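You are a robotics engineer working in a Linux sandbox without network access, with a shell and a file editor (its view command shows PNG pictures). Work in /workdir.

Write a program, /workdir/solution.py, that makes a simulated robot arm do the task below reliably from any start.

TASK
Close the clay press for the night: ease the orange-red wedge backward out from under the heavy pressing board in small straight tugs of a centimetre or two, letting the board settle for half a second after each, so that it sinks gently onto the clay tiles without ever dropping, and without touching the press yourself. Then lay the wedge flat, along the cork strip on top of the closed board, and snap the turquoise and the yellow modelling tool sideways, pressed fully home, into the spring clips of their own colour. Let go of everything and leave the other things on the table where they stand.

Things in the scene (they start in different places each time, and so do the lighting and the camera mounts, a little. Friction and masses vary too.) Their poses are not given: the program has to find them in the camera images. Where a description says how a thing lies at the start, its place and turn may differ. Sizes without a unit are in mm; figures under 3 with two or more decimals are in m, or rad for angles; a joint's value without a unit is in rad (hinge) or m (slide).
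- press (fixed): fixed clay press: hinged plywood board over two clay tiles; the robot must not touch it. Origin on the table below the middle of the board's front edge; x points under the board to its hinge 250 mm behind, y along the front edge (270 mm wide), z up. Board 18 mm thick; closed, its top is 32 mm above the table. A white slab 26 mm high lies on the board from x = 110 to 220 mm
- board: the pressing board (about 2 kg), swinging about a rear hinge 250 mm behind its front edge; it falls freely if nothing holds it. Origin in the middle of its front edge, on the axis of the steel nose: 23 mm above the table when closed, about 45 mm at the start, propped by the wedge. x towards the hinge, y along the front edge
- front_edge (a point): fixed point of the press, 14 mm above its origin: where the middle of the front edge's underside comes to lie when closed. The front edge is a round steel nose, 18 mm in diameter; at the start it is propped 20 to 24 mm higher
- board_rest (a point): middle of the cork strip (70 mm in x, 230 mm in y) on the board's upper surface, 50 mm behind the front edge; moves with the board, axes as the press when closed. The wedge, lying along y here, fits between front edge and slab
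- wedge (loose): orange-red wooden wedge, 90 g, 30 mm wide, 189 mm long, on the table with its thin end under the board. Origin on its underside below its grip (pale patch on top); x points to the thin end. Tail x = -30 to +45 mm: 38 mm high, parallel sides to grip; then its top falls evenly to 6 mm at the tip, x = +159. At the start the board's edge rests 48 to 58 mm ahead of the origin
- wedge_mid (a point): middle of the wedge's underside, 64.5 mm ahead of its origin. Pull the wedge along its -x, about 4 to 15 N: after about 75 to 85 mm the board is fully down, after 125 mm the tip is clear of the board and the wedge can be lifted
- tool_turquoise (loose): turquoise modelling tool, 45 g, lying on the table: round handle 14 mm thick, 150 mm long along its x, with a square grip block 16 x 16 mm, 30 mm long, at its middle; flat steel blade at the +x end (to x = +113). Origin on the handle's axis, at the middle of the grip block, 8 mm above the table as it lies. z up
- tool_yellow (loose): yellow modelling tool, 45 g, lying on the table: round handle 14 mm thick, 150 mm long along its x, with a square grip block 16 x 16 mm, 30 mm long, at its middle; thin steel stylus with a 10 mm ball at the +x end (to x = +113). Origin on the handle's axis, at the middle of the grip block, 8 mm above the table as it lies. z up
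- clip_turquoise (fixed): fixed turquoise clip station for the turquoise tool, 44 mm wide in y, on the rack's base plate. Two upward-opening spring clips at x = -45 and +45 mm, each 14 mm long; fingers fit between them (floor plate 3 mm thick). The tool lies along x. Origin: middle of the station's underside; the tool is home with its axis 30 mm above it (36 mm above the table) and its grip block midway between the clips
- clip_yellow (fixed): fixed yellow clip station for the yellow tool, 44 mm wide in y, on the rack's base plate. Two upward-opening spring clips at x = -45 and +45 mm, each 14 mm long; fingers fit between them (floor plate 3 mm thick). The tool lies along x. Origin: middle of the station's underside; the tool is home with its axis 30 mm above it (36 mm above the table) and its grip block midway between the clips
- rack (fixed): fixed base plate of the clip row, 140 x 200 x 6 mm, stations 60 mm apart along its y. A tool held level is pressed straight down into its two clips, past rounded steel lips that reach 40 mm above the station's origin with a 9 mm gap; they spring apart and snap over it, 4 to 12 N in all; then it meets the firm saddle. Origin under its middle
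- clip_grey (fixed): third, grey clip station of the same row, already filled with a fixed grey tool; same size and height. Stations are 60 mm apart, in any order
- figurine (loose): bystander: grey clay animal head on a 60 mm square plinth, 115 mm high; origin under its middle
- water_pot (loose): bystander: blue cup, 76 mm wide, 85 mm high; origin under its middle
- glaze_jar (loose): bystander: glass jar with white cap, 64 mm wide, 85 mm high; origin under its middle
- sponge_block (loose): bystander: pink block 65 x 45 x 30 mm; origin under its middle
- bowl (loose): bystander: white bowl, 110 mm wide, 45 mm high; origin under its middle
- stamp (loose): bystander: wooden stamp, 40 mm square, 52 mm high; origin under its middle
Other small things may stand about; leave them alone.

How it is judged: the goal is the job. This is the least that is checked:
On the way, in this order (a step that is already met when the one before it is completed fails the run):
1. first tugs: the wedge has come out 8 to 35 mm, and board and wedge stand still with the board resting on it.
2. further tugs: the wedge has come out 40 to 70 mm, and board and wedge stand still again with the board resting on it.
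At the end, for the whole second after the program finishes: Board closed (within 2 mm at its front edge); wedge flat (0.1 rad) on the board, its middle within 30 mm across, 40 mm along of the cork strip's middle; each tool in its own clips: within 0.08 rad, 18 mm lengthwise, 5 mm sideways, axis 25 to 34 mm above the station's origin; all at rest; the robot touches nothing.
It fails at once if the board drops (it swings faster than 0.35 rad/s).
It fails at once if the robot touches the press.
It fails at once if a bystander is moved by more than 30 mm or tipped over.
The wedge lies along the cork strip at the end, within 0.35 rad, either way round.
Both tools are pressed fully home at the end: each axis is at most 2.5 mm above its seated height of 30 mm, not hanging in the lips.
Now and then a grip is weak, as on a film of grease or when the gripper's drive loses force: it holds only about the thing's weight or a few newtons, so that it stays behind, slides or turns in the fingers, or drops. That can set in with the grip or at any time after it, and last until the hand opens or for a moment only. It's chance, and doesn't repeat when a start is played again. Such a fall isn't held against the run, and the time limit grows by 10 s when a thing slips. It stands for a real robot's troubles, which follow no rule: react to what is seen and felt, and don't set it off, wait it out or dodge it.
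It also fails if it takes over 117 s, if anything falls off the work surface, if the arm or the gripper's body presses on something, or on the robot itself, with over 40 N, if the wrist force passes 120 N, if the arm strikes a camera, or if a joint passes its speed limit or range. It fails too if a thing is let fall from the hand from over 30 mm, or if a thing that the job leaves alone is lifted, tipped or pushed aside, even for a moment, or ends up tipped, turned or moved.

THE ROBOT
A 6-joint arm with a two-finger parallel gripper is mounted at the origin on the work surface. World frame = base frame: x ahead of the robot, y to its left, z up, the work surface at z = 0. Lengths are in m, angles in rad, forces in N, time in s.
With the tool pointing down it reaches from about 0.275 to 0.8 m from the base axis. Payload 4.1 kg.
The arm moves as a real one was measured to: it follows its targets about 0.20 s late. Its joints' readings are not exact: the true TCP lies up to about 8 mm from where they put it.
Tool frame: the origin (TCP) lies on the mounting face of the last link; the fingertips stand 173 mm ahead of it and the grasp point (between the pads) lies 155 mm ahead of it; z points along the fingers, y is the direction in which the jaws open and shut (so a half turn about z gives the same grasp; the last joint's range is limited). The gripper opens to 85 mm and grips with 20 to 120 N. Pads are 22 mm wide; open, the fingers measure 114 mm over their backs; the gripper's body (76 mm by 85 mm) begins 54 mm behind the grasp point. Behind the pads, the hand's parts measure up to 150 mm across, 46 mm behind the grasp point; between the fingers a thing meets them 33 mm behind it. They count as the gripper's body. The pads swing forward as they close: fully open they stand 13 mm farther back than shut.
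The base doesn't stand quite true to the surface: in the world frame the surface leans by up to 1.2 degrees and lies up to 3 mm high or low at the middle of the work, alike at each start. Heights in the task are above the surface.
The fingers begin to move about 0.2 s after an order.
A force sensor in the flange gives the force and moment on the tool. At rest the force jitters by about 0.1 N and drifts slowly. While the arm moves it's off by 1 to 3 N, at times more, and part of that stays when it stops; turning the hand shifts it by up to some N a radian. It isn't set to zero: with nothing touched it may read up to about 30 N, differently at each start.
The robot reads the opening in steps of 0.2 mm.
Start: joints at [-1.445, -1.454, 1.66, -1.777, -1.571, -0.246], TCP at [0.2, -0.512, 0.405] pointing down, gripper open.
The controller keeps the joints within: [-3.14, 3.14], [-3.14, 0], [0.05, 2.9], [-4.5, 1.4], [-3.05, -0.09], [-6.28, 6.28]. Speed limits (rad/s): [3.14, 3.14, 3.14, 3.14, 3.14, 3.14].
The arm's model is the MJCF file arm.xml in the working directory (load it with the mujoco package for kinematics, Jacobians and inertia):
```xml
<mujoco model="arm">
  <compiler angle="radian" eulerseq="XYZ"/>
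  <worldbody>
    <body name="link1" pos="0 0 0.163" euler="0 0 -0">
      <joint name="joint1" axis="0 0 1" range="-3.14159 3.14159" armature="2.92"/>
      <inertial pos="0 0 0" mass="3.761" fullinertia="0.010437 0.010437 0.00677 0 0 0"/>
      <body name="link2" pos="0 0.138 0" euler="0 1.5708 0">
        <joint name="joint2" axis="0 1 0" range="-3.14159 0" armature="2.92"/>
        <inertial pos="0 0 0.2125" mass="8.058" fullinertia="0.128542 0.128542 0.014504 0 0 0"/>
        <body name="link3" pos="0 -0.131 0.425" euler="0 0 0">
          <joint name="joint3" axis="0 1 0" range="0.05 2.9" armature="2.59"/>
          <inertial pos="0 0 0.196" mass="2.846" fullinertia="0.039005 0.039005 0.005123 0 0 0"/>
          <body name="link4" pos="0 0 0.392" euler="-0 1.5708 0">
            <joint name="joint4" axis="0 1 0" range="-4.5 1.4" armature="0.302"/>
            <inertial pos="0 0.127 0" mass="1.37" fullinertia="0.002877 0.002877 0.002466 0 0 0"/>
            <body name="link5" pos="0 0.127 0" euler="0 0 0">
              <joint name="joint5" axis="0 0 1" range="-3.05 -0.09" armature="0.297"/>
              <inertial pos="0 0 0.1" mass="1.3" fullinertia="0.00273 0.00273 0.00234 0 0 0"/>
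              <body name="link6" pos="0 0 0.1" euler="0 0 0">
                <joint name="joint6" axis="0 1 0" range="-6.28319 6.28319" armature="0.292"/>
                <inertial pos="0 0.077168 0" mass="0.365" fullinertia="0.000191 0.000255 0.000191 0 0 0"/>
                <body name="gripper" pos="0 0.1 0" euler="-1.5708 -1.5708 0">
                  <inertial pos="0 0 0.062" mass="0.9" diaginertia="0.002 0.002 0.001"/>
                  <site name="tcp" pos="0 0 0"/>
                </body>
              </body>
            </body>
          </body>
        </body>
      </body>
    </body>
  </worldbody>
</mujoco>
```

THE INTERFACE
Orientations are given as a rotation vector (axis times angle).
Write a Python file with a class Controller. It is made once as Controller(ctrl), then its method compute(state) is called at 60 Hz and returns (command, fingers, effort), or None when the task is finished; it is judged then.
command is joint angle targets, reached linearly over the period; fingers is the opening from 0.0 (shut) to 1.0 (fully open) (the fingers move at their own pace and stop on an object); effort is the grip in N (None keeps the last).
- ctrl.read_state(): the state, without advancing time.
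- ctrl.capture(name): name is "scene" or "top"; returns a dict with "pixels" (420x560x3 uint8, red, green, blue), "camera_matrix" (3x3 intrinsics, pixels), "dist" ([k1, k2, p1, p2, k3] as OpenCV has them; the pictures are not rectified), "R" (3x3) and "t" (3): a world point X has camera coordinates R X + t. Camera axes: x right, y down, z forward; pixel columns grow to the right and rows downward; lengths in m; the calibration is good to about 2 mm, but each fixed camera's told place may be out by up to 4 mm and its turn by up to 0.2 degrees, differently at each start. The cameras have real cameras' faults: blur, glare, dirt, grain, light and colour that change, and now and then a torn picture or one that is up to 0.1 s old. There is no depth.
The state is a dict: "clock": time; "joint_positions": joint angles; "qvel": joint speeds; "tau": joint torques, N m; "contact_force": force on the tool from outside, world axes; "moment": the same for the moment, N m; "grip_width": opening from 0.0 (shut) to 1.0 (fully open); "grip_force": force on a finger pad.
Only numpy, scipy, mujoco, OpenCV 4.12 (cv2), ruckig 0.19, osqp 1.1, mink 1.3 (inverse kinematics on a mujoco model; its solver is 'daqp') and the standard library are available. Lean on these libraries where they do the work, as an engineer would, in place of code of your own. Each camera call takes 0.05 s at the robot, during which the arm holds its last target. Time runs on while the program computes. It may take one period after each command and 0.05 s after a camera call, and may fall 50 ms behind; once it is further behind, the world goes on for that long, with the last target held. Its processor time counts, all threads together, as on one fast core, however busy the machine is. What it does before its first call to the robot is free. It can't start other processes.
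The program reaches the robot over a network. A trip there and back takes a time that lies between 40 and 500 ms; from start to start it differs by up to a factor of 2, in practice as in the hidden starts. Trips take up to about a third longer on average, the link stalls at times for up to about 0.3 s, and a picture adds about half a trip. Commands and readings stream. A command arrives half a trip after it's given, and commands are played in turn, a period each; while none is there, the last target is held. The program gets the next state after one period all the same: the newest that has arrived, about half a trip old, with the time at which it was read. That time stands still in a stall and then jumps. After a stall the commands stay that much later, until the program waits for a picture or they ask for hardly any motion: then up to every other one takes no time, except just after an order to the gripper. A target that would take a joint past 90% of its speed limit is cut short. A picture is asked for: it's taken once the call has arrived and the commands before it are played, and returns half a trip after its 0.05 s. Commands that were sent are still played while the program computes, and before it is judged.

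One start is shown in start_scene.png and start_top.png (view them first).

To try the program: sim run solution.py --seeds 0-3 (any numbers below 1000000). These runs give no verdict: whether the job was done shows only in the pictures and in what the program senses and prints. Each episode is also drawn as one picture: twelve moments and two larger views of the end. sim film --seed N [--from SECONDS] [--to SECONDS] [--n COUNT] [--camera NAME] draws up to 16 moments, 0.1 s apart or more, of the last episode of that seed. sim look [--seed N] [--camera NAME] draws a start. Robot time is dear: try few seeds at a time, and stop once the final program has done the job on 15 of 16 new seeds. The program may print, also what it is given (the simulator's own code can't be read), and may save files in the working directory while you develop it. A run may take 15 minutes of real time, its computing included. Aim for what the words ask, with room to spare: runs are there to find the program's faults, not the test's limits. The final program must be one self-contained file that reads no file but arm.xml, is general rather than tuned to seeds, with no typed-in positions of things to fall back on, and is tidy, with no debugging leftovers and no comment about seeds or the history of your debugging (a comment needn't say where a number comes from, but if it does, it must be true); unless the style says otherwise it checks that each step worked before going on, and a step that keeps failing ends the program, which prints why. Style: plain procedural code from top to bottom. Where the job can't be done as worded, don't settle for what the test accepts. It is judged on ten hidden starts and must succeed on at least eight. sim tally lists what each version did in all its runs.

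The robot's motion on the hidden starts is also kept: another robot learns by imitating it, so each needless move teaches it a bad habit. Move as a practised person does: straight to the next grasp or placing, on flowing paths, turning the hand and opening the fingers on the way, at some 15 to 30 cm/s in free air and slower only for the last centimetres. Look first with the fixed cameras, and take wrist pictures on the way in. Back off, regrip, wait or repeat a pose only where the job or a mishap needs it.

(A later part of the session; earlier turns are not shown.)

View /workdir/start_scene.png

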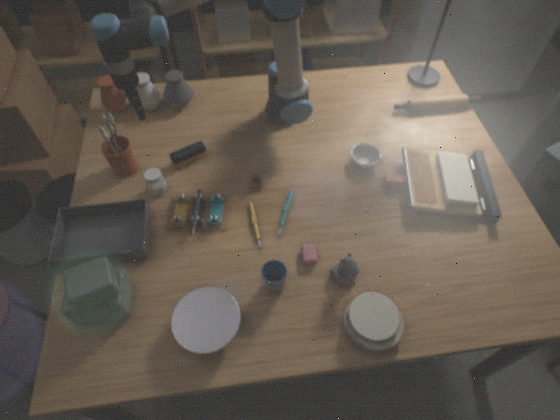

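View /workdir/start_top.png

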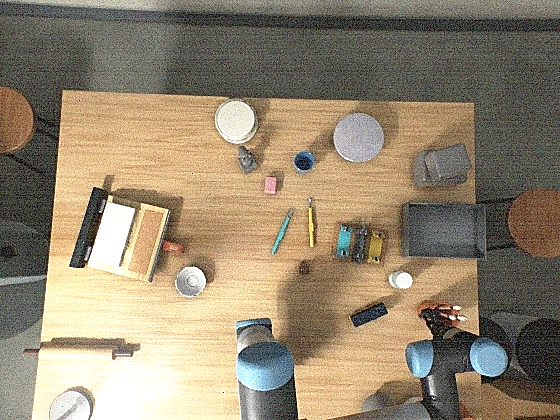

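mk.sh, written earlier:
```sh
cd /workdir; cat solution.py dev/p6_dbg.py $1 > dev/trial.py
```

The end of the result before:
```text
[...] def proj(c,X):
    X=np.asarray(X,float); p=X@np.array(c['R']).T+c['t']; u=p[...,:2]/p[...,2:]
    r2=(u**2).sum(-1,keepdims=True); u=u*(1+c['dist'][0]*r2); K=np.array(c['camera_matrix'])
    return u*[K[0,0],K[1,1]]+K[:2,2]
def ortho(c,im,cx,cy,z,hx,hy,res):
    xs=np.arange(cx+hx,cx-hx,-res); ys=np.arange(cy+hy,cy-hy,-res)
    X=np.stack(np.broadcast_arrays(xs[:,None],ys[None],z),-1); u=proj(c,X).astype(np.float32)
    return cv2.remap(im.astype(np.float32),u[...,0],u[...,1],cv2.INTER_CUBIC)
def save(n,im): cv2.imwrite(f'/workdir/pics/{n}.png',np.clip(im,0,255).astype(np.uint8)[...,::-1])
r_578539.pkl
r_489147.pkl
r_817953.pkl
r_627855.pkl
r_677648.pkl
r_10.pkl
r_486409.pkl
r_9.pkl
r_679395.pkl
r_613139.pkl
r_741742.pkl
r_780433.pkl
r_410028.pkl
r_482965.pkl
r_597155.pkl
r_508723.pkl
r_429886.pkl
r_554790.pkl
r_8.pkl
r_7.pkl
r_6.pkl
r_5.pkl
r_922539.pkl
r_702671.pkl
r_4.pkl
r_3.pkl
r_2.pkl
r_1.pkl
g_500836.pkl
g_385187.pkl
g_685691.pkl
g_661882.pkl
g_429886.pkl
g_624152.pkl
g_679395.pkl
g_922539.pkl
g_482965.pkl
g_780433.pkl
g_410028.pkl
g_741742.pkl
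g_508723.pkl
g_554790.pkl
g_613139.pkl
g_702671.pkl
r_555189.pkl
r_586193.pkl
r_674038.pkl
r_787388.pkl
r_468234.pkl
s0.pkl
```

```bash
cd /workdir; sim film --seed 513 --from 19.4 --to 19.5 --n 1;sim film --seed 513 --from 26 --to 62 --n 16; sh dev/mk.sh; sim run dev/trial.py --seeds 513 | grep -v drawn; cat dev/t3.py
```

```text
picture: /workdir/pics/part_5_513.png
picture: /workdir/pics/part_6_513.png
seed 513: ran (46.49 s, 0.66 s of it while the program computed)
  peaks (forces smoothed over 0.04 s; joint_speed as a share of its limit): {'wrist_N': 29.83, 'joint_speed': 0.64}
  printed:
    16.91 ease_wedge_out [[-59, -42, -16, -48, 3, 2, 0], [14, 10, 3, 11, -1, 0, 1]]
    18.51   fit carry_wedge [ 0.4  0.  -3.4] [ 0.    -0.017] [0.49 0.06]
    21.73   fit carry_wedge [ 7.7 -4.5  0. ] [0. 0.] [0.42 0.32]
    21.73 carry_wedge True
    28.48   fit inspect_grip [ 0.5 -0.6  0. ] [0. 0.] [ 0.62 -0.23]
    28.48 inspect_grip [ 1.2 -0.9]
    32.40 press_home home lips 5.1 side 1.1 end F [-9.1  6.9 18.3] M [ 2.02  2.55 -0.02] dz -0.0
    38.85   fit inspect_grip [-0.1 -0.7  0. ] [0. 0.] [ 0.62 -0.17]
    38.85 inspect_grip [1.1 1.5]
    42.78 press_home home lips 5.5 side 1.4 end F [-9.9  6.8 19. ] M [ 1.97  2.73 -0.03] dz 0.1
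    Done.
    log data/r_349625.pkl
1 run
from trial import *
from u import save
def view_of(pic):
    robot.ctrl=SimpleNamespace(capture=lambda n:pic[1]); return look(pic[0])
def crop(v,raw,centre,solids,half=36,S=360):
    c=project(v,centre).round().astype(int)-half
    im=cv2.resize(raw[c[1]:c[1]+2*half,c[0]:c[0]+2*half],(S,S),interpolation=cv2.INTER_CUBIC); k=S/2/half
    if v.name=='scene': im=cv2.convertScaleAbs(im,alpha=1.4)
    for q in solids: cv2.polylines(im,[cv2.convexHull(np.int32(((project(v,q)-c+.5)*k-.5)*16))],True,(0,0,255),1,cv2.LINE_AA,4)
    return im
def sheet(ims,n,name='f'):
    while len(ims)%n: ims.append(ims[0]*0)
    save(name,np.vstack([np.hstack(ims[i:i+n]) for i in range(0,len(ims),n)]))
def load(f):
    L,P,M,w=pickle.load(open(f'data/r_{f}.pkl','rb'))[:4]; vars(world).update(w); return L,P,M
if __name__=='__main__':
  ims=[]
  for f in (674038,468234):
    L,P,M=load(f)
    for i in (2,3,7,10,11,14,16,17,18,19):
        p=P[i]; v=view_of(p); ims.append(crop(v,p[1]['pixels'],p[2][:3],[place(p[2],box(11,(p[4]*500,p[4]*500+7),(0,38))*(1,s,1)) for s in(-1,1)]))
  sheet(ims,5)
```

```bash
cd /workdir; python -c "
import cv2,numpy as np
a=cv2.imread('pics/part_5_513.png');print(a.shape)
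b=cv2.imread('pics/part_6_513.png');print(b.shape)
c=cv2.imread('pics/part_4_513.png')
T=[im[r*225:(r+1)*225,k*300:(k+1)*300][70:130,145:225] for im,n in((c,3),(b,4)) for r in range(n) for k in range(4)]
T=[cv2.resize(t,None,fx=3,fy=3,interpolation=cv2.INTER_CUBIC) for t in T]
cv2.imwrite('pics/a0.png',np.vstack([np.hstack(T[i:i+4]) for i in range(0,28,4)]))
"
cat > dev/t21.py <<E
from t3 import *
L,P,M=load(349625)
sheet([crop(view_of(p),p[1]['pixels'],p[2][:3],[],50,300) for p in P[2:11]],4)
print(world.wedge,world.board,local(at_height(world.board,0),shifted(world.wedge,.159)[:3]))
E
PYTHONPATH=dev python dev/t21.py
```

View /workdir/pics/a0.png

View /workdir/pics/f.png

View /workdir/pics/part_5_513.png

```text
(450, 1200, 3)
(900, 1200, 3)
Traceback (most recent call last):
  File "/workdir/dev/t21.py", line 1, in <module>
    from t3 import *
  File "/workdir/dev/t3.py", line 1, in <module>
    from trial import *
  File "/workdir/dev/trial.py", line 11, in <module>
    import cv2
ModuleNotFoundError: No module named 'cv2'
```

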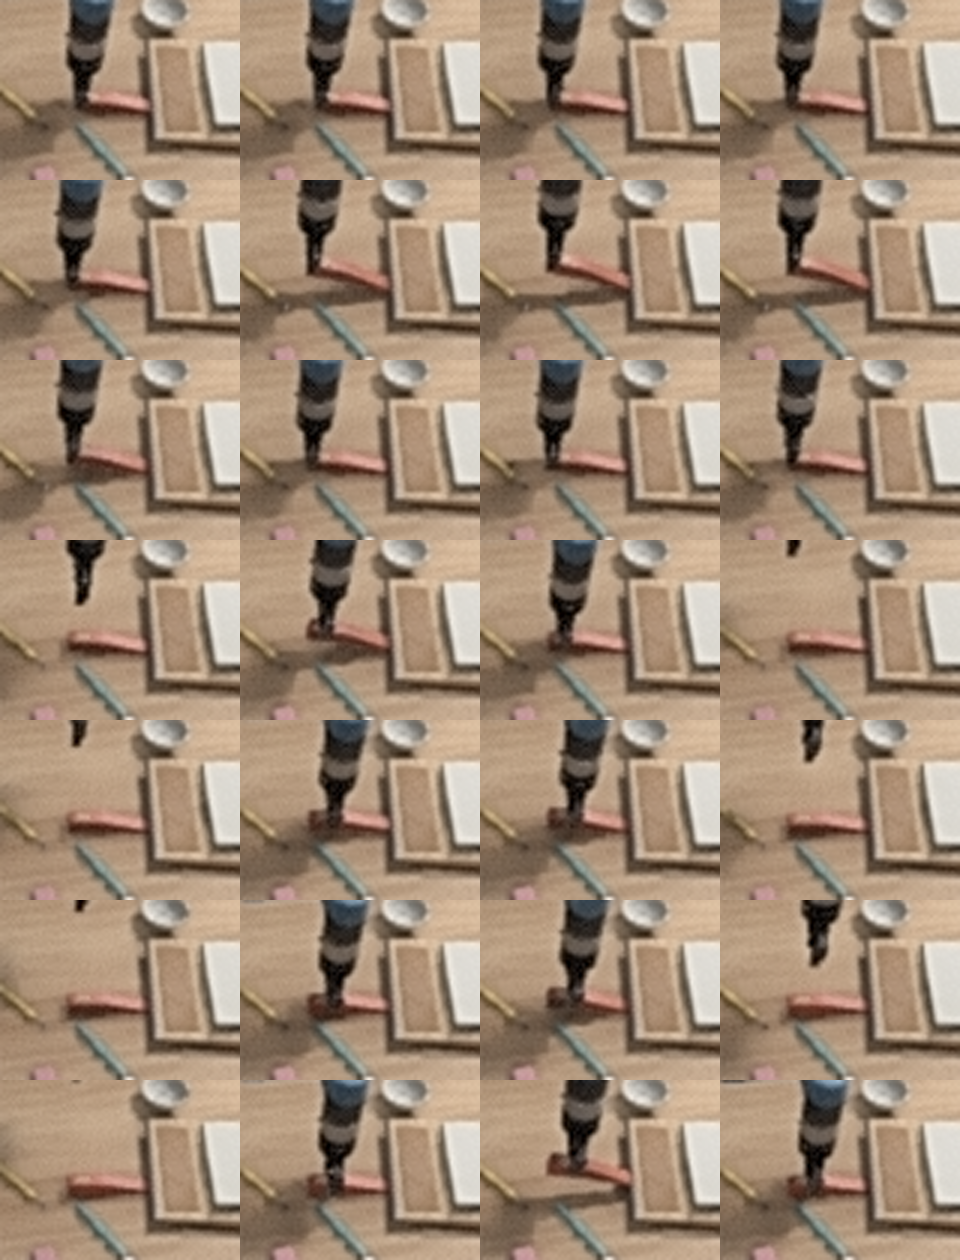

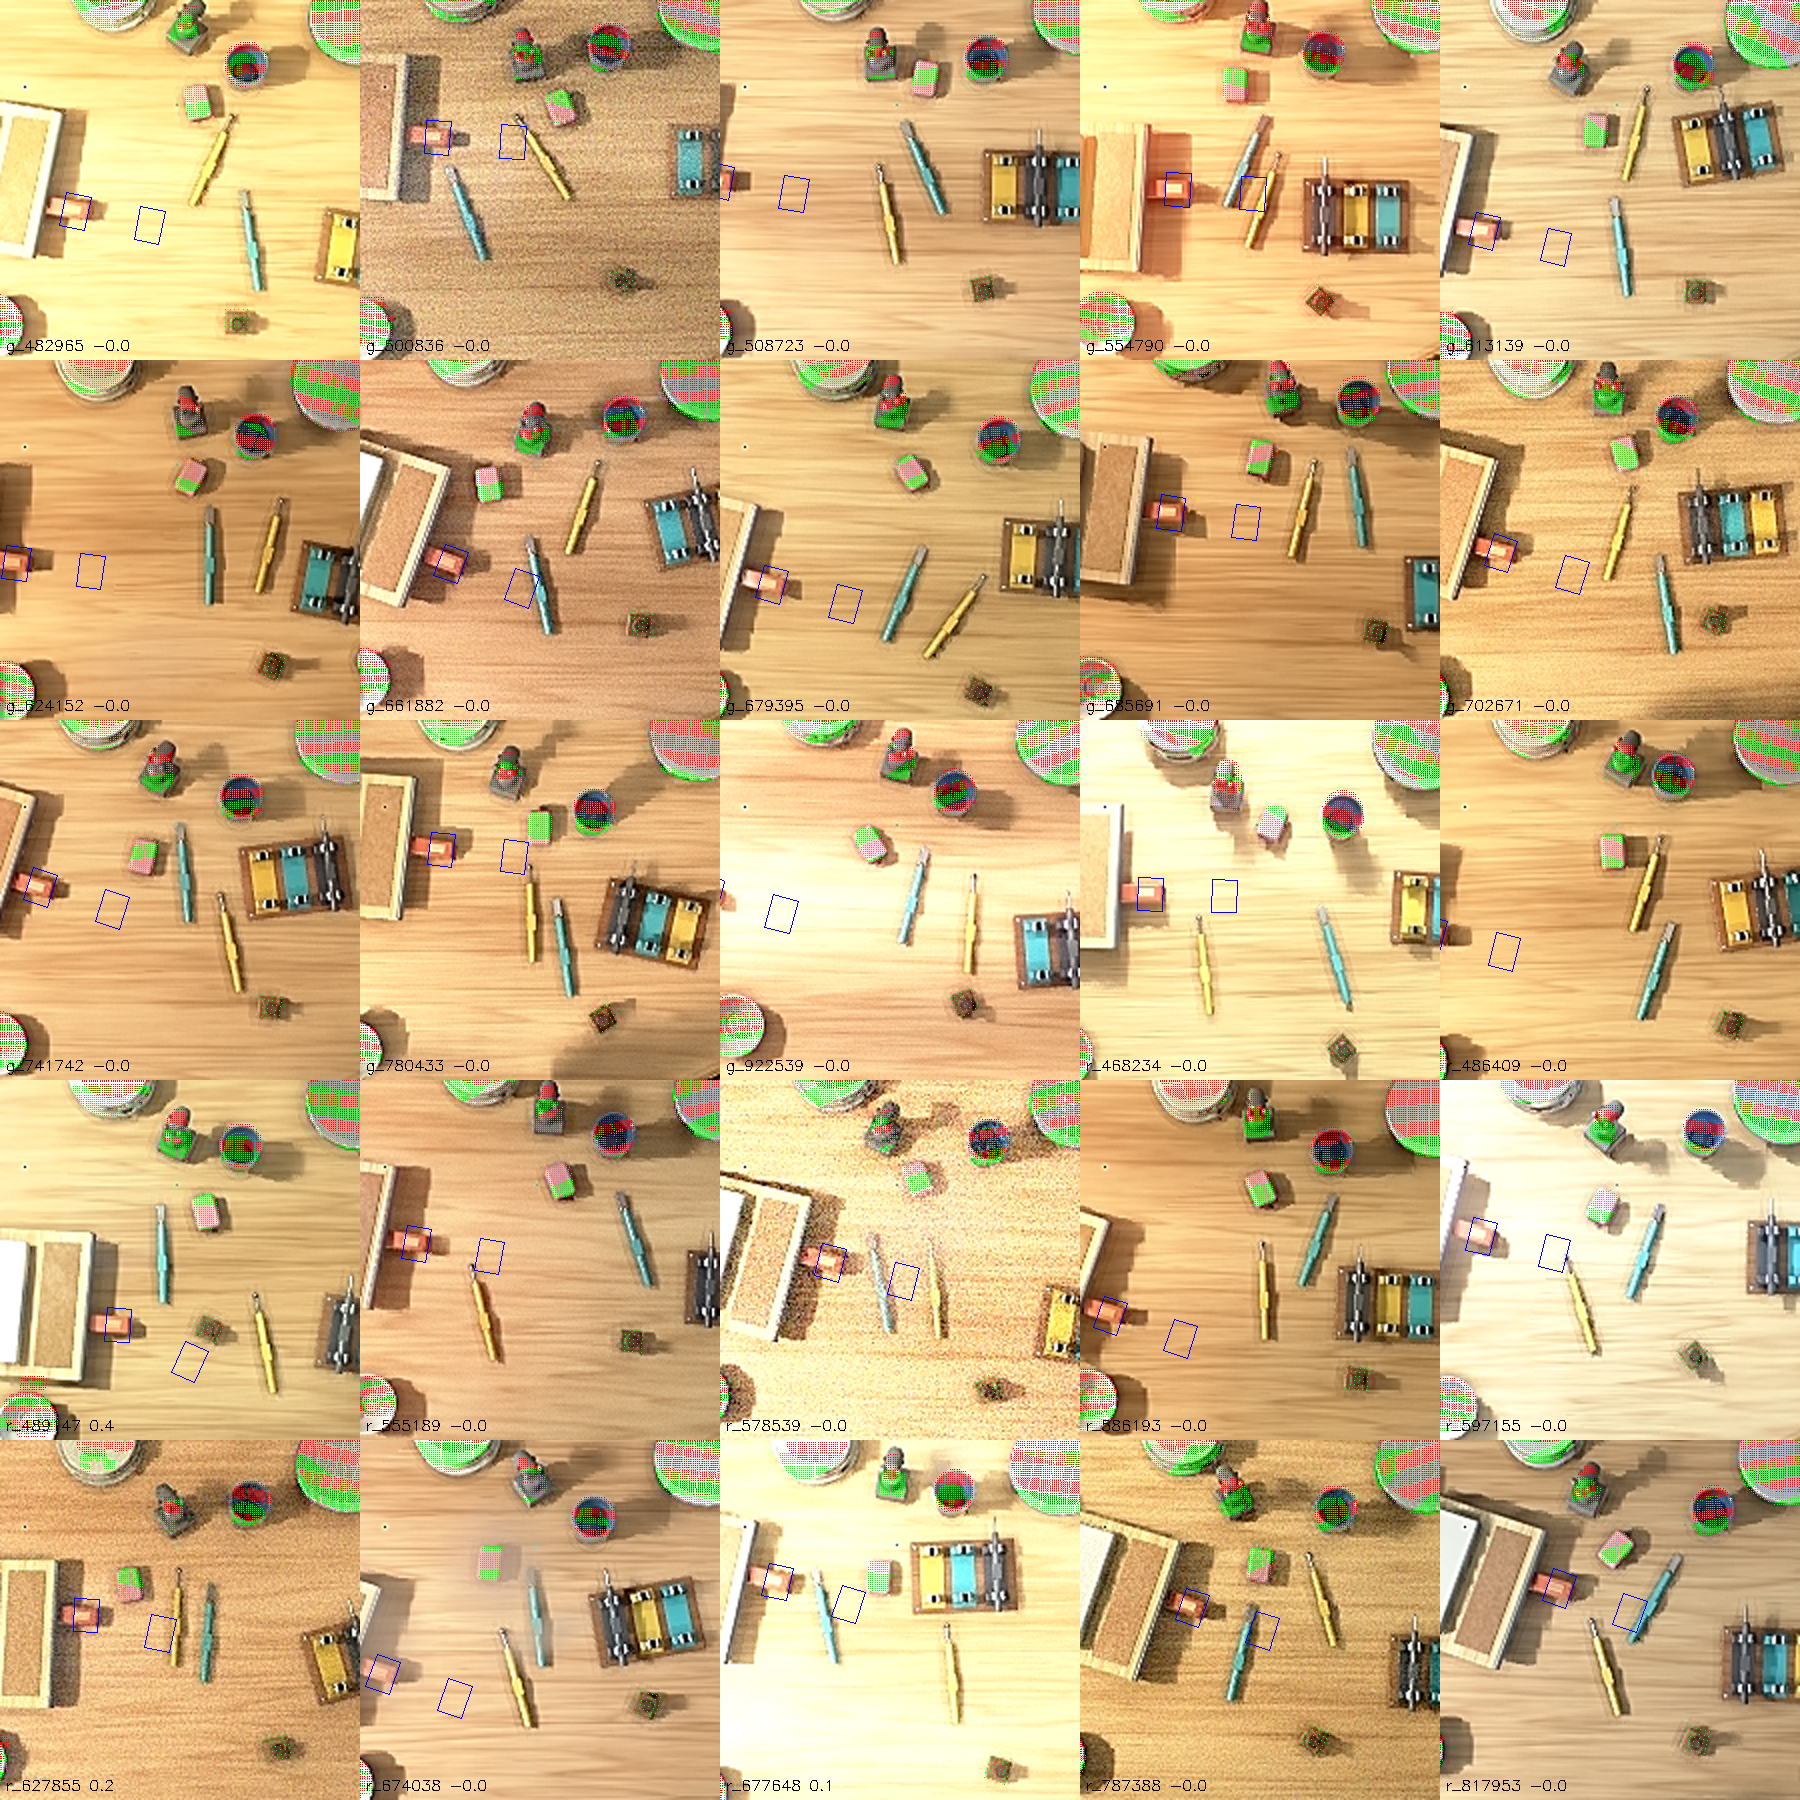

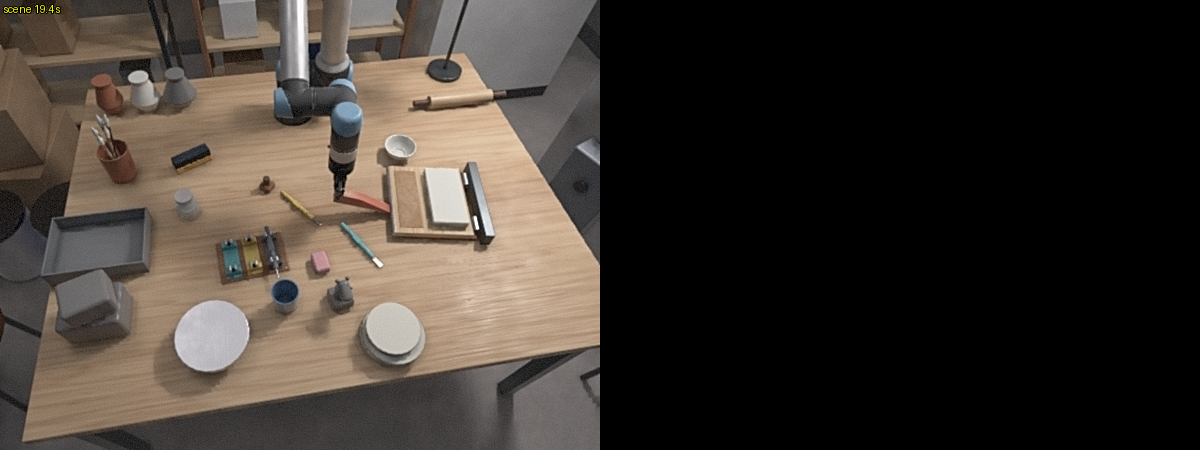

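```bash
cd /workdir; cat > dev/t21.py <<'E'
from t3 import *
import trial,glob
f0=fit; last=[]
def ff(*a,**k): r=f0(*a,**k); last.append(r); return r
trial.fit=ff
t=np.array(TINTS['orange'][:2]); s=np.array(TINTS['slope'][:2]); ims=[]
for f in [g[7:-4] for g in sorted(glob.glob('data/r_??????.pkl'))]:
    L,P,M=load(f); o=[]
    for p in [p for p in P[2:] if abs(p[2][2]-.0187)<3e-4 and abs(p[4]-.03)<.004][:7]:
        robot.target=p[2]; robot.state={'grip_width':p[4]/STROKE}; robot.ctrl=SimpleNamespace(capture=lambda n:p[1])
        yaw=world.board[3]+wrap(p[2][3]-world.board[3],np.pi)
        e=shifted(pose(*p[2][:2],0,yaw),-.005)
        r=wedge_lag(e); seen,c=last[-1]; d=local(e,seen[:3])*1e3
        o.append('%3d(%3d,%3d %.1f %.1f)'%(r*1e3,d[0],d[1],c['orange'][:2]@t/(t@t),c['slope'][:2]@s/(s@s)))
        if f=='349625': ims.append(crop(view_of(p),p[1]['pixels'],p[2][:3]+[0,.04,0],[place(e,WEDGE[0][1]),board_solid()]+hand_solids(),45,360))
    print(f,*o)
sheet(ims,4)
E
python dev/t21.py
```

View /workdir/pics/f.png

```text
349625   0(-59, 13 0.1 0.5)   0(-41,  9 0.1 0.5)   0(-15,  3 0.1 0.5)   0(-47, 10 0.1 0.5)   0(  2, -1 0.1 0.5)   0(  1,  0 0.1 0.5)   0(  0,  0 0.1 0.5)
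410028   0(  0,  0 0.8 1.1)   0(  0,  0 0.7 1.1)   2(  2, -1 0.8 1.1)   0(  0, -1 0.8 1.1)   0(  0, -1 0.8 1.1)   0(  0, -1 0.7 1.1)   0(  0, -1 0.7 1.1)
429886  -1( -1, -6 0.5 0.2)   0(  0, -3 0.6 0.6)   0(  0, -3 0.6 0.6)   0(  0, -4 0.7 0.6)   1(  1, -4 0.7 0.6)   1(  1, -4 0.7 0.5)   1(  1, -4 0.7 0.5)
468234   4(  4,  0 0.8 1.2)   4(  4,  0 0.8 1.1)   4(  4,  0 0.8 1.1)   4(  4,  0 0.8 1.1)   3(  3, -1 0.8 1.1)   3(  3,  0 0.7 1.1)   0(  0,  0 0.7 1.2)
482965   1(  1,  0 0.8 0.8)   1(  1,  0 0.8 0.9)   2(  2,  1 0.9 0.9)   1(  1,  1 0.9 0.9)   0(  0,  1 0.9 0.9)   1(  1,  1 0.9 0.9)   1(  1,  1 0.9 0.9)
486409  -1( -1,-13 0.3 1.0)   5(  5, -1 0.5 0.4)   5(  5,  0 0.5 0.2)   7(  7,  0 0.6 0.2)   5(  5,  0 0.6 0.2)   4(  4, -1 0.6 0.3)   2(  2, -2 0.5 0.2)
489147   1(  1, -1 0.8 1.1)   1(  1, -1 0.8 1.2)   1(  1, -1 0.8 1.2)   6(  6, -3 0.9 1.2)   6(  6, -3 0.8 1.2)   6(  6, -4 0.9 1.1)   6(  6, -4 0.8 1.2)
508723   0(  0, -3 0.6 0.4)   2(  2,  0 0.8 0.8)   3(  3,  0 0.7 0.8)   1(  1,  0 0.8 0.8)   2(  2,  0 0.8 0.8)   2(  2,  1 0.8 0.8)   0(  0,  2 0.8 0.8)
554790   0(  0,  0 0.7 1.2)   1(  1,  0 0.8 1.1)   2(  2,  0 0.8 1.2)   1(  1,  0 0.9 1.2)   1(  1,  0 0.8 1.2)   1(  1,  0 0.8 1.1)   0(  0,  0 0.8 1.2)
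555189   4(  4, -2 0.8 0.8)   5(  5,  0 0.8 0.9)   3(  3,  0 0.9 0.9)   4(  4,  0 0.9 0.9)   3(  3,  0 1.0 1.0)   4(  4,  0 1.0 1.0)   4(  4,  0 1.0 1.0)
578539   1(  1,  0 0.8 0.8)   1(  1,  0 0.8 0.8)   2(  2,  0 0.8 0.8)   1(  1,  0 0.8 0.8)   1(  1,  0 0.8 0.8)   1(  1,  0 0.8 0.8)   0(  0,  0 0.8 0.8)
586193   2(  2,  1 0.6 1.1)   3(  3,  3 0.8 1.1)   3(  3,  3 0.8 1.1)   2(  2,  3 0.9 1.0)   3(  3,  3 0.9 1.0)   2(  2,  3 0.9 1.0)   1(  1,  4 0.9 1.0)
597155   2(  2, -1 0.9 1.3)   2(  2, -2 1.0 1.3)   2(  2, -2 0.9 1.2)   1(  1, -3 0.9 1.3)   2(  2, -2 1.0 1.3)   2(  2, -3 0.9 1.3)   1(  1, -3 0.9 1.3)
613139   2(  2,  0 0.8 0.9)   2(  2,  0 0.8 0.8)   2(  2,  0 0.8 0.8)   2(  2,  1 0.8 0.8)   1(  1,  2 0.8 0.9)   1(  1,  3 0.8 0.9)   1(  1,  3 0.8 0.9)
627855   1(  1, -4 0.6 0.7)   1(  1, -5 0.6 0.9)   4(  4, -5 0.6 0.8)   3(  3, -6 0.6 0.8)   3(  3, -6 0.6 0.8)   2(  2, -6 0.5 0.8)   0(  0, -7 0.4 0.8)
674038   2(  2,  2 0.5 0.5)   4(  4,  0 0.5 0.7)   4(  4,  0 0.5 0.6)   3(  3,  2 0.7 0.6)   3(  3,  1 0.7 0.5)   3(  3,  1 0.6 0.7)   2(  2,  2 0.7 0.7)
677648   2(  2, -3 0.8 0.7)   2(  2, -3 0.8 0.7)   1(  1, -3 0.8 0.7)   1(  1, -3 0.8 0.7)   1(  1, -3 0.8 0.7)   1(  1, -3 0.8 0.7)   0(  0, -3 0.8 0.7)
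679395   2(  2,  0 0.8 1.1)   2(  2,  0 0.8 1.1)   1(  1,  0 0.8 1.1)   1(  1,  0 0.8 1.1)   1(  1,  0 0.8 1.1)   1(  1,  0 0.8 1.1)   1(  1,  0 0.8 1.1)
702671   0(  0,  0 0.5 0.2)   0(  0,  0 0.5 0.3)  -1( -1,  0 0.5 0.3)  -1( -1,  1 0.5 0.3)   0(  0,  1 0.5 0.3)   0(  0,  2 0.5 0.3)   1(  1,  2 0.5 0.3)
741742   3(  3, -2 0.7 1.0)   1(  1, -2 0.7 1.0)   1(  1, -1 0.8 1.0)   2(  2,  0 0.8 1.0)   2(  2,  0 0.8 1.0)   1(  1,  0 0.8 1.1)   0(  0,  0 0.8 1.0)
780433
787388   3(  3, -4 0.8 0.8)   3(  3, -4 0.9 1.0)   3(  3, -4 0.9 1.0)   4(  4, -4 1.0 1.0)   4(  4, -4 1.0 1.0)   4(  4, -3 0.9 1.0)   3(  3, -3 0.9 1.0)
817953   2(  2,  4 0.7 0.7)   2(  2,  4 0.8 0.7)   1(  1,  4 0.8 0.7)   3(  3,  4 0.8 0.7)   3(  3,  4 0.8 0.7)   3(  3,  5 0.9 0.8)   2(  2,  5 0.8 0.8)
922539   1(  1, -1 0.8 1.1)   2(  2,  0 0.8 1.0)   0(  0,  0 0.9 1.1)   1(  1,  0 0.9 1.1)   1(  1,  0 0.9 1.1)   1(  1,  0 0.9 1.1)   0(  0,  0 0.9 1.1)
```

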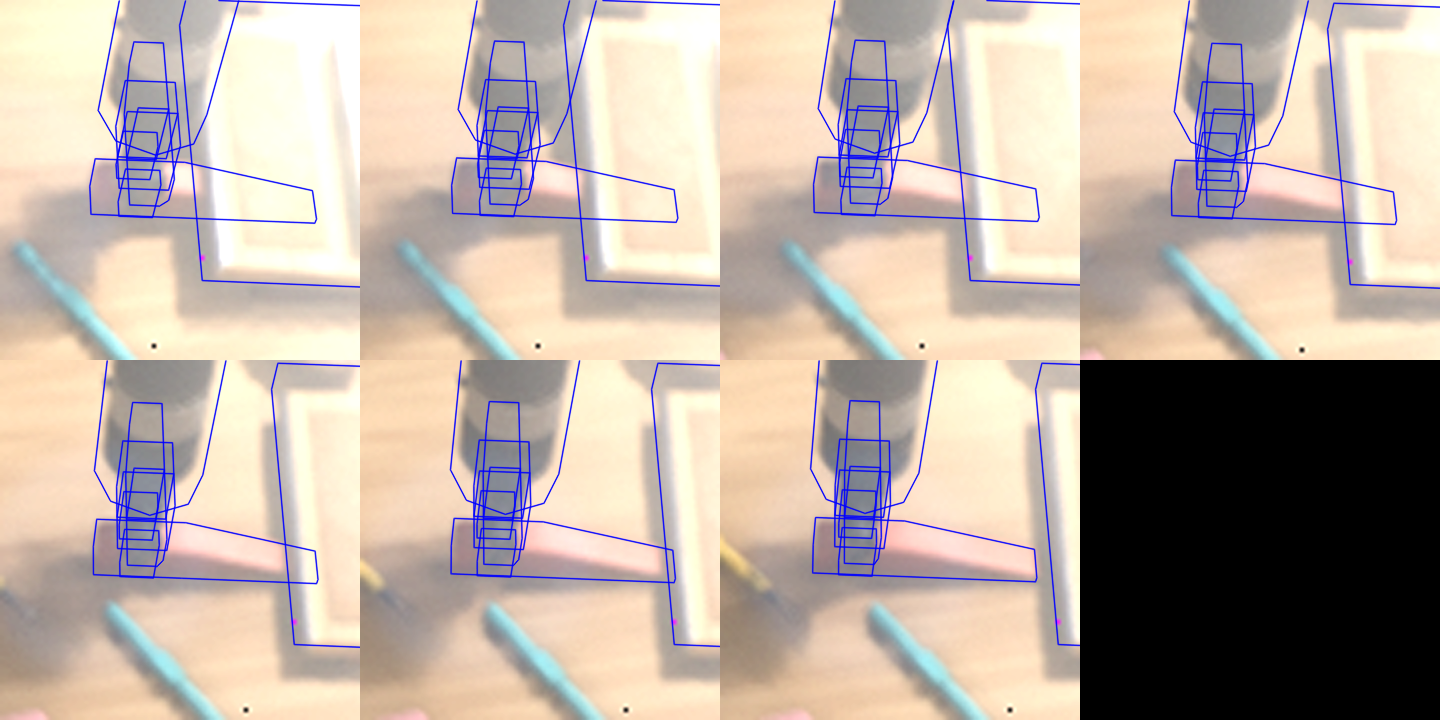

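```bash
cd /workdir; python -c "
import cv2,numpy as np,glob
for j,s0 in enumerate((500,508)):
    T=[]
    for s in range(s0,s0+8):
        f='pics/film_%d_%d.png'%(94 if s<508 else 102,s)
        t=cv2.resize(cv2.imread(f)[825:985,740:1140],None,fx=2.2,fy=2.2,interpolation=cv2.INTER_CUBIC)
        cv2.putText(t,str(s),(5,25),0,.8,(0,255,255),2);T.append(t)
    cv2.imwrite('pics/a%d.png'%j,np.vstack([np.hstack(T[i:i+2]) for i in range(0,8,2)]))
"; sim tally | tail -4
```

View /workdir/pics/a0.png

View /workdir/pics/a1.png

```text
version 19, solution.py: 8 runs, on seeds 400-407; peak wrist force 59 N, highest fall 0 mm, largest shift of a thing to be left alone 9 mm
version 20, dev/trial.py: 2 runs, on seeds 401-402; peak wrist force 32 N, highest fall 0 mm, largest shift of a thing to be left alone 0 mm
version 21, solution.py as it stands: 16 runs, on seeds 500-515; peak wrist force 68 N, highest fall 0 mm, largest shift of a thing to be left alone 0 mm
version 22, dev/trial.py: 1 runs, on seeds 513; peak wrist force 30 N, highest fall 0 mm, largest shift of a thing to be left alone 0 mm
```

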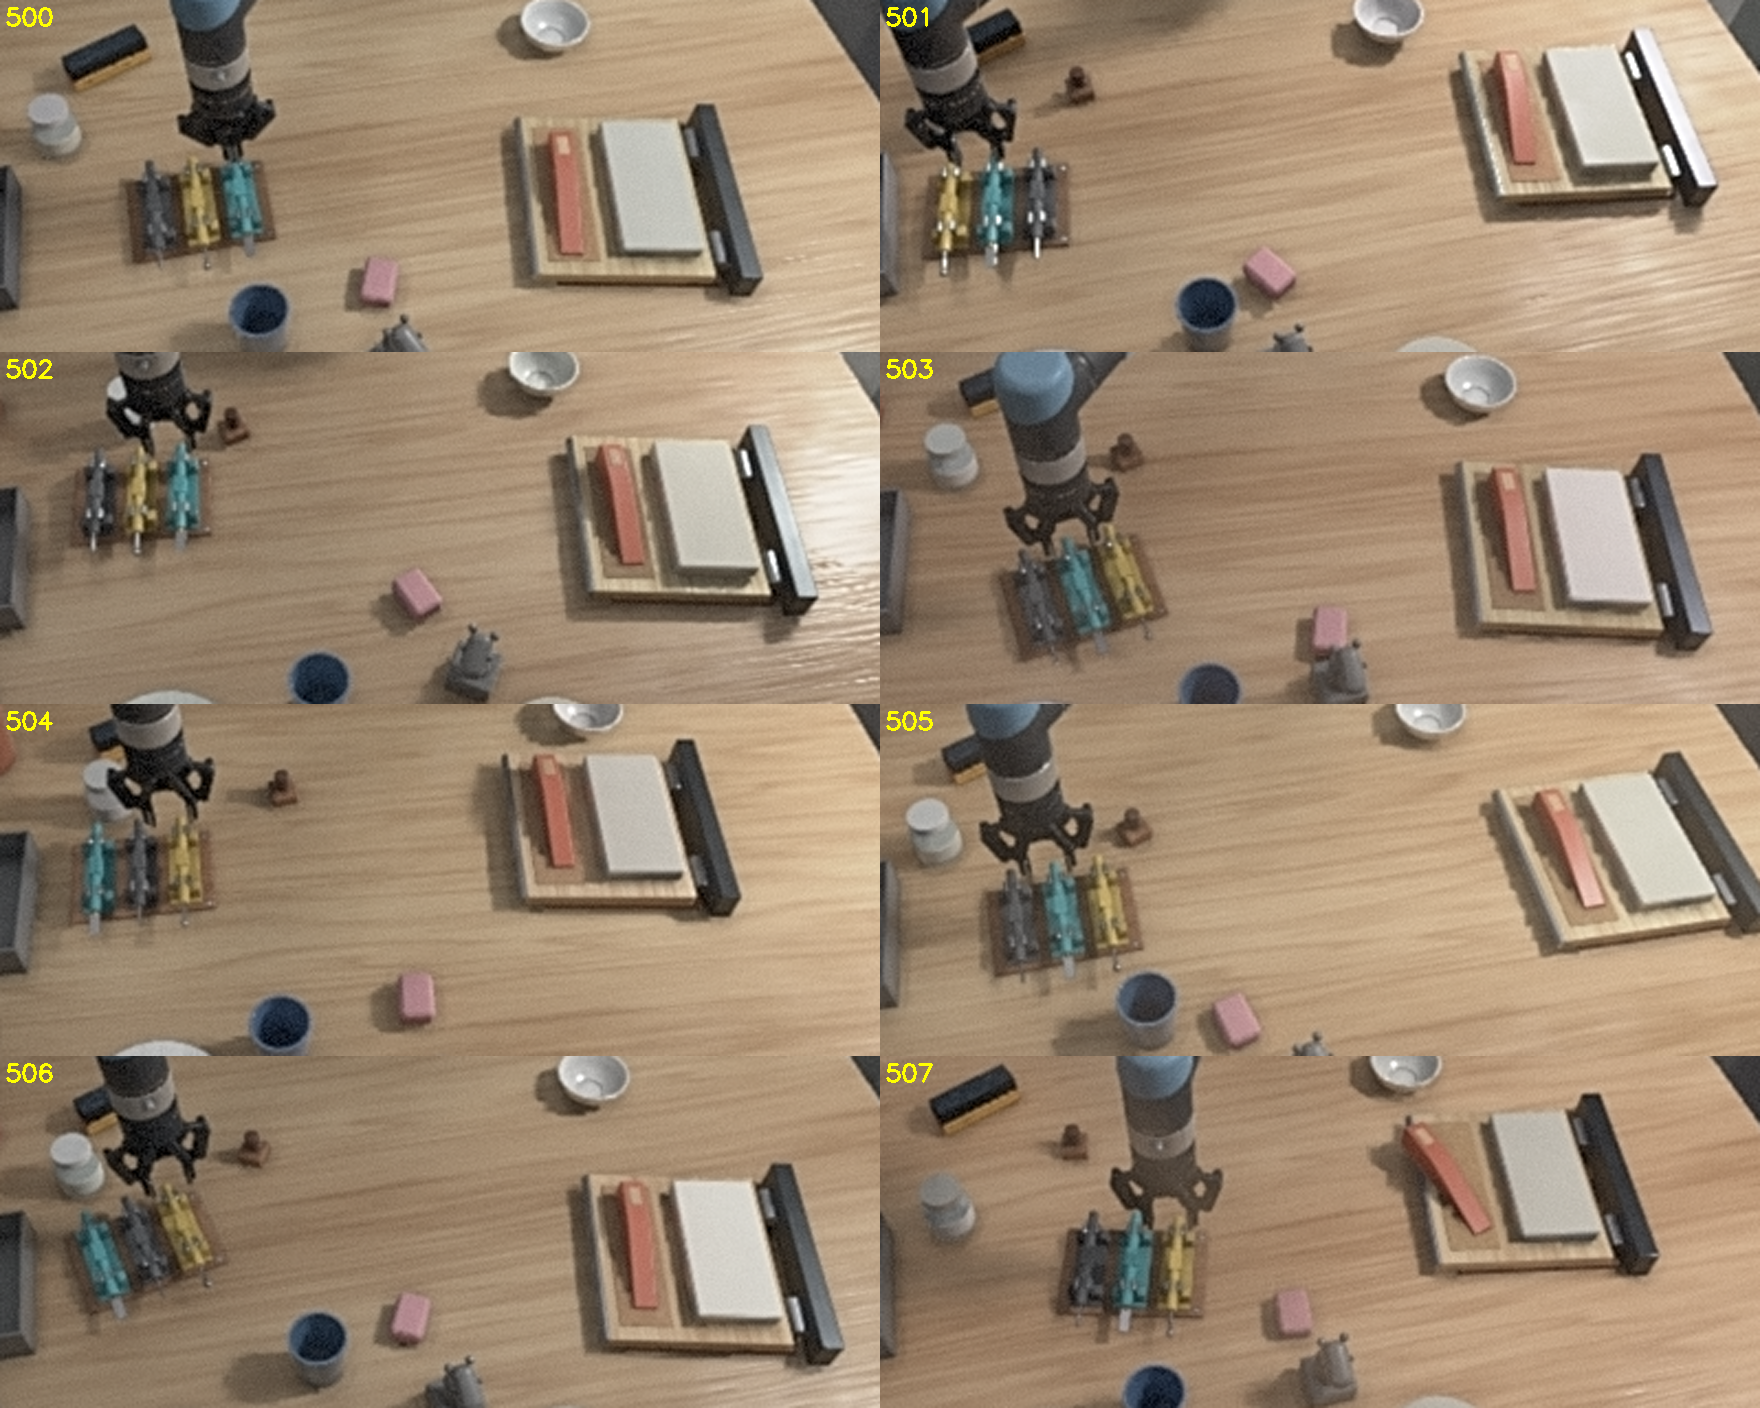

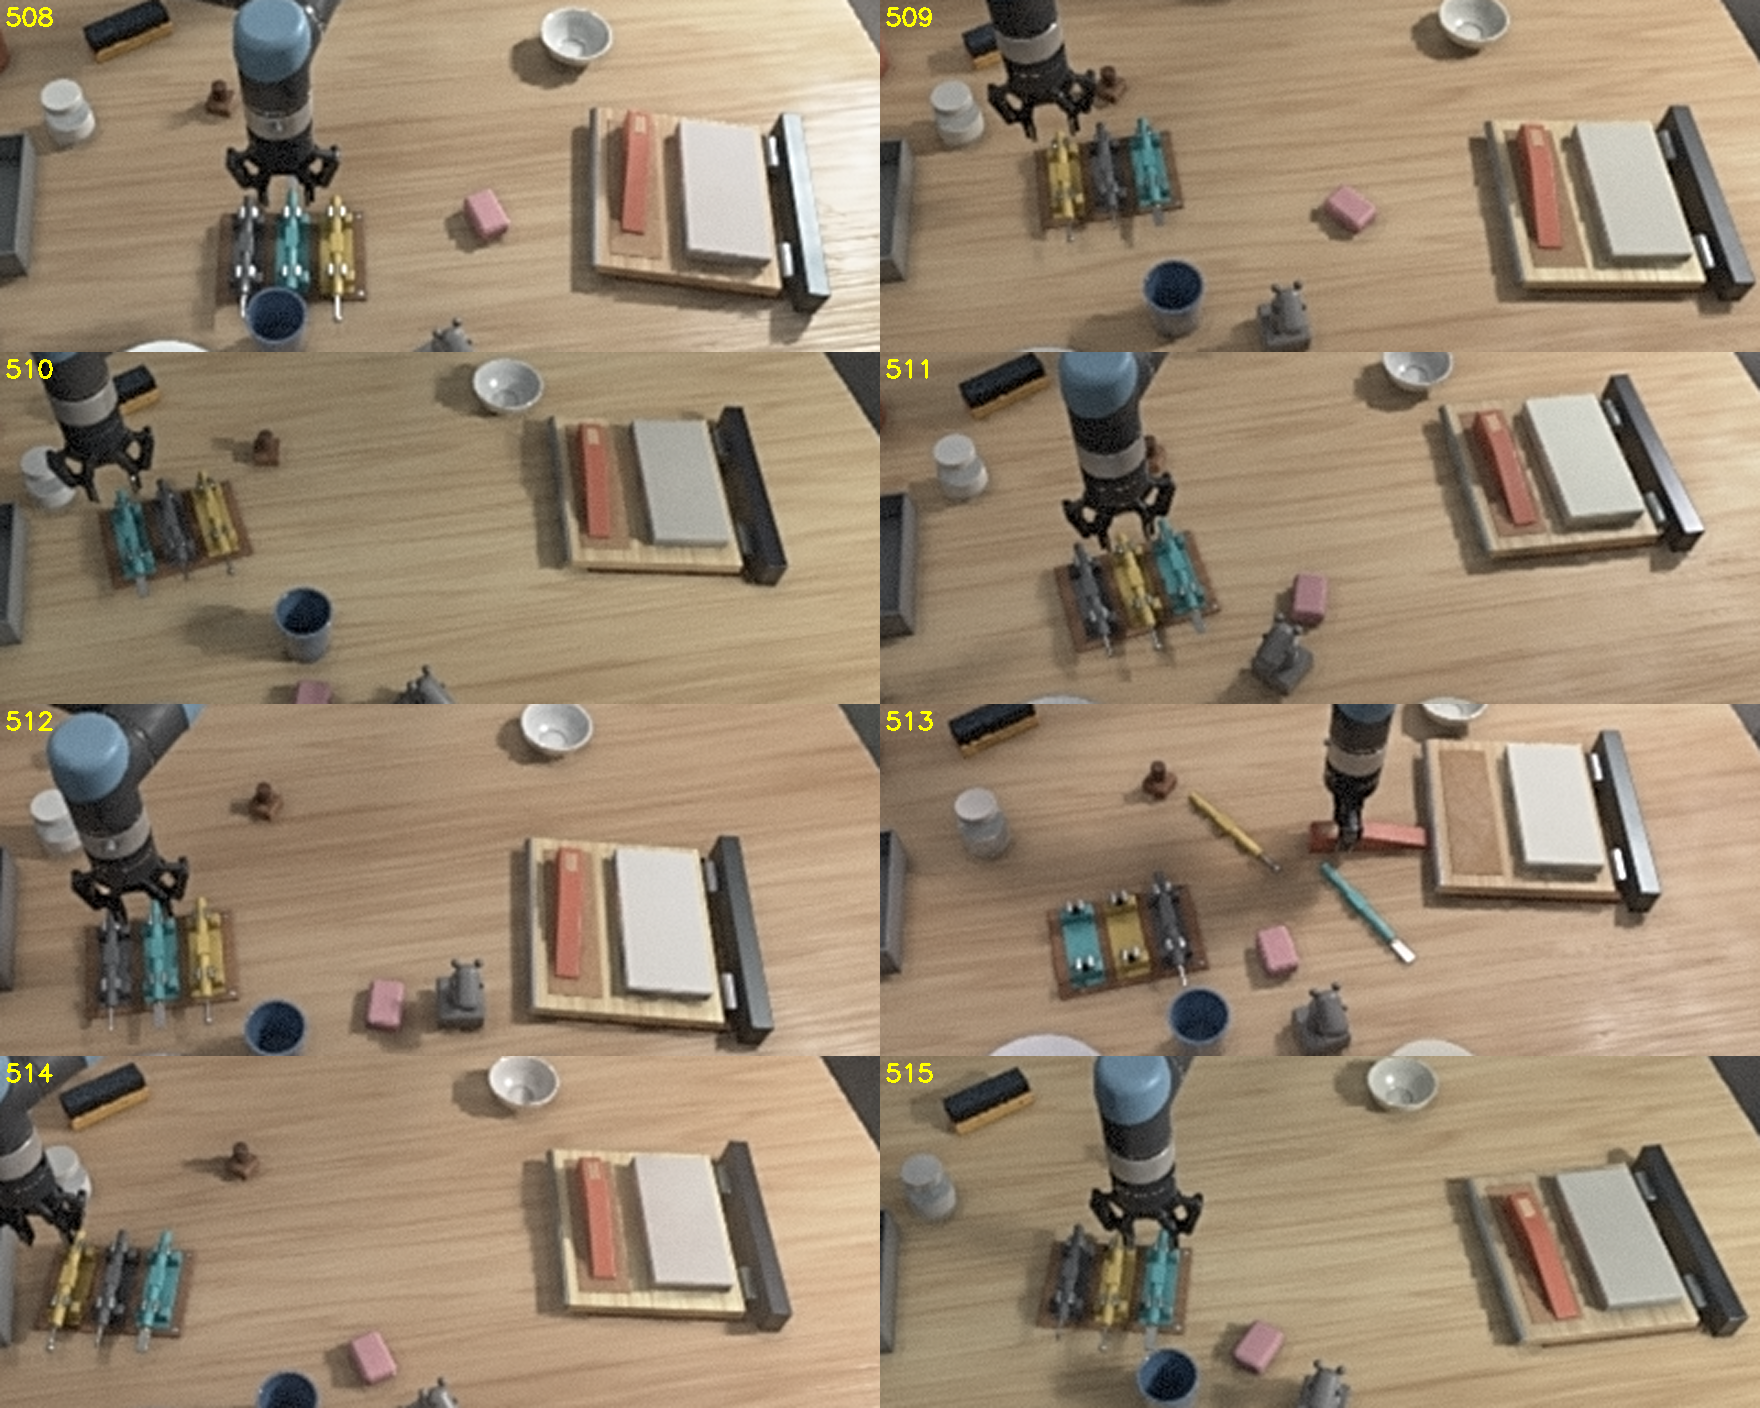

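View /workdir/pics/film_94_507.png

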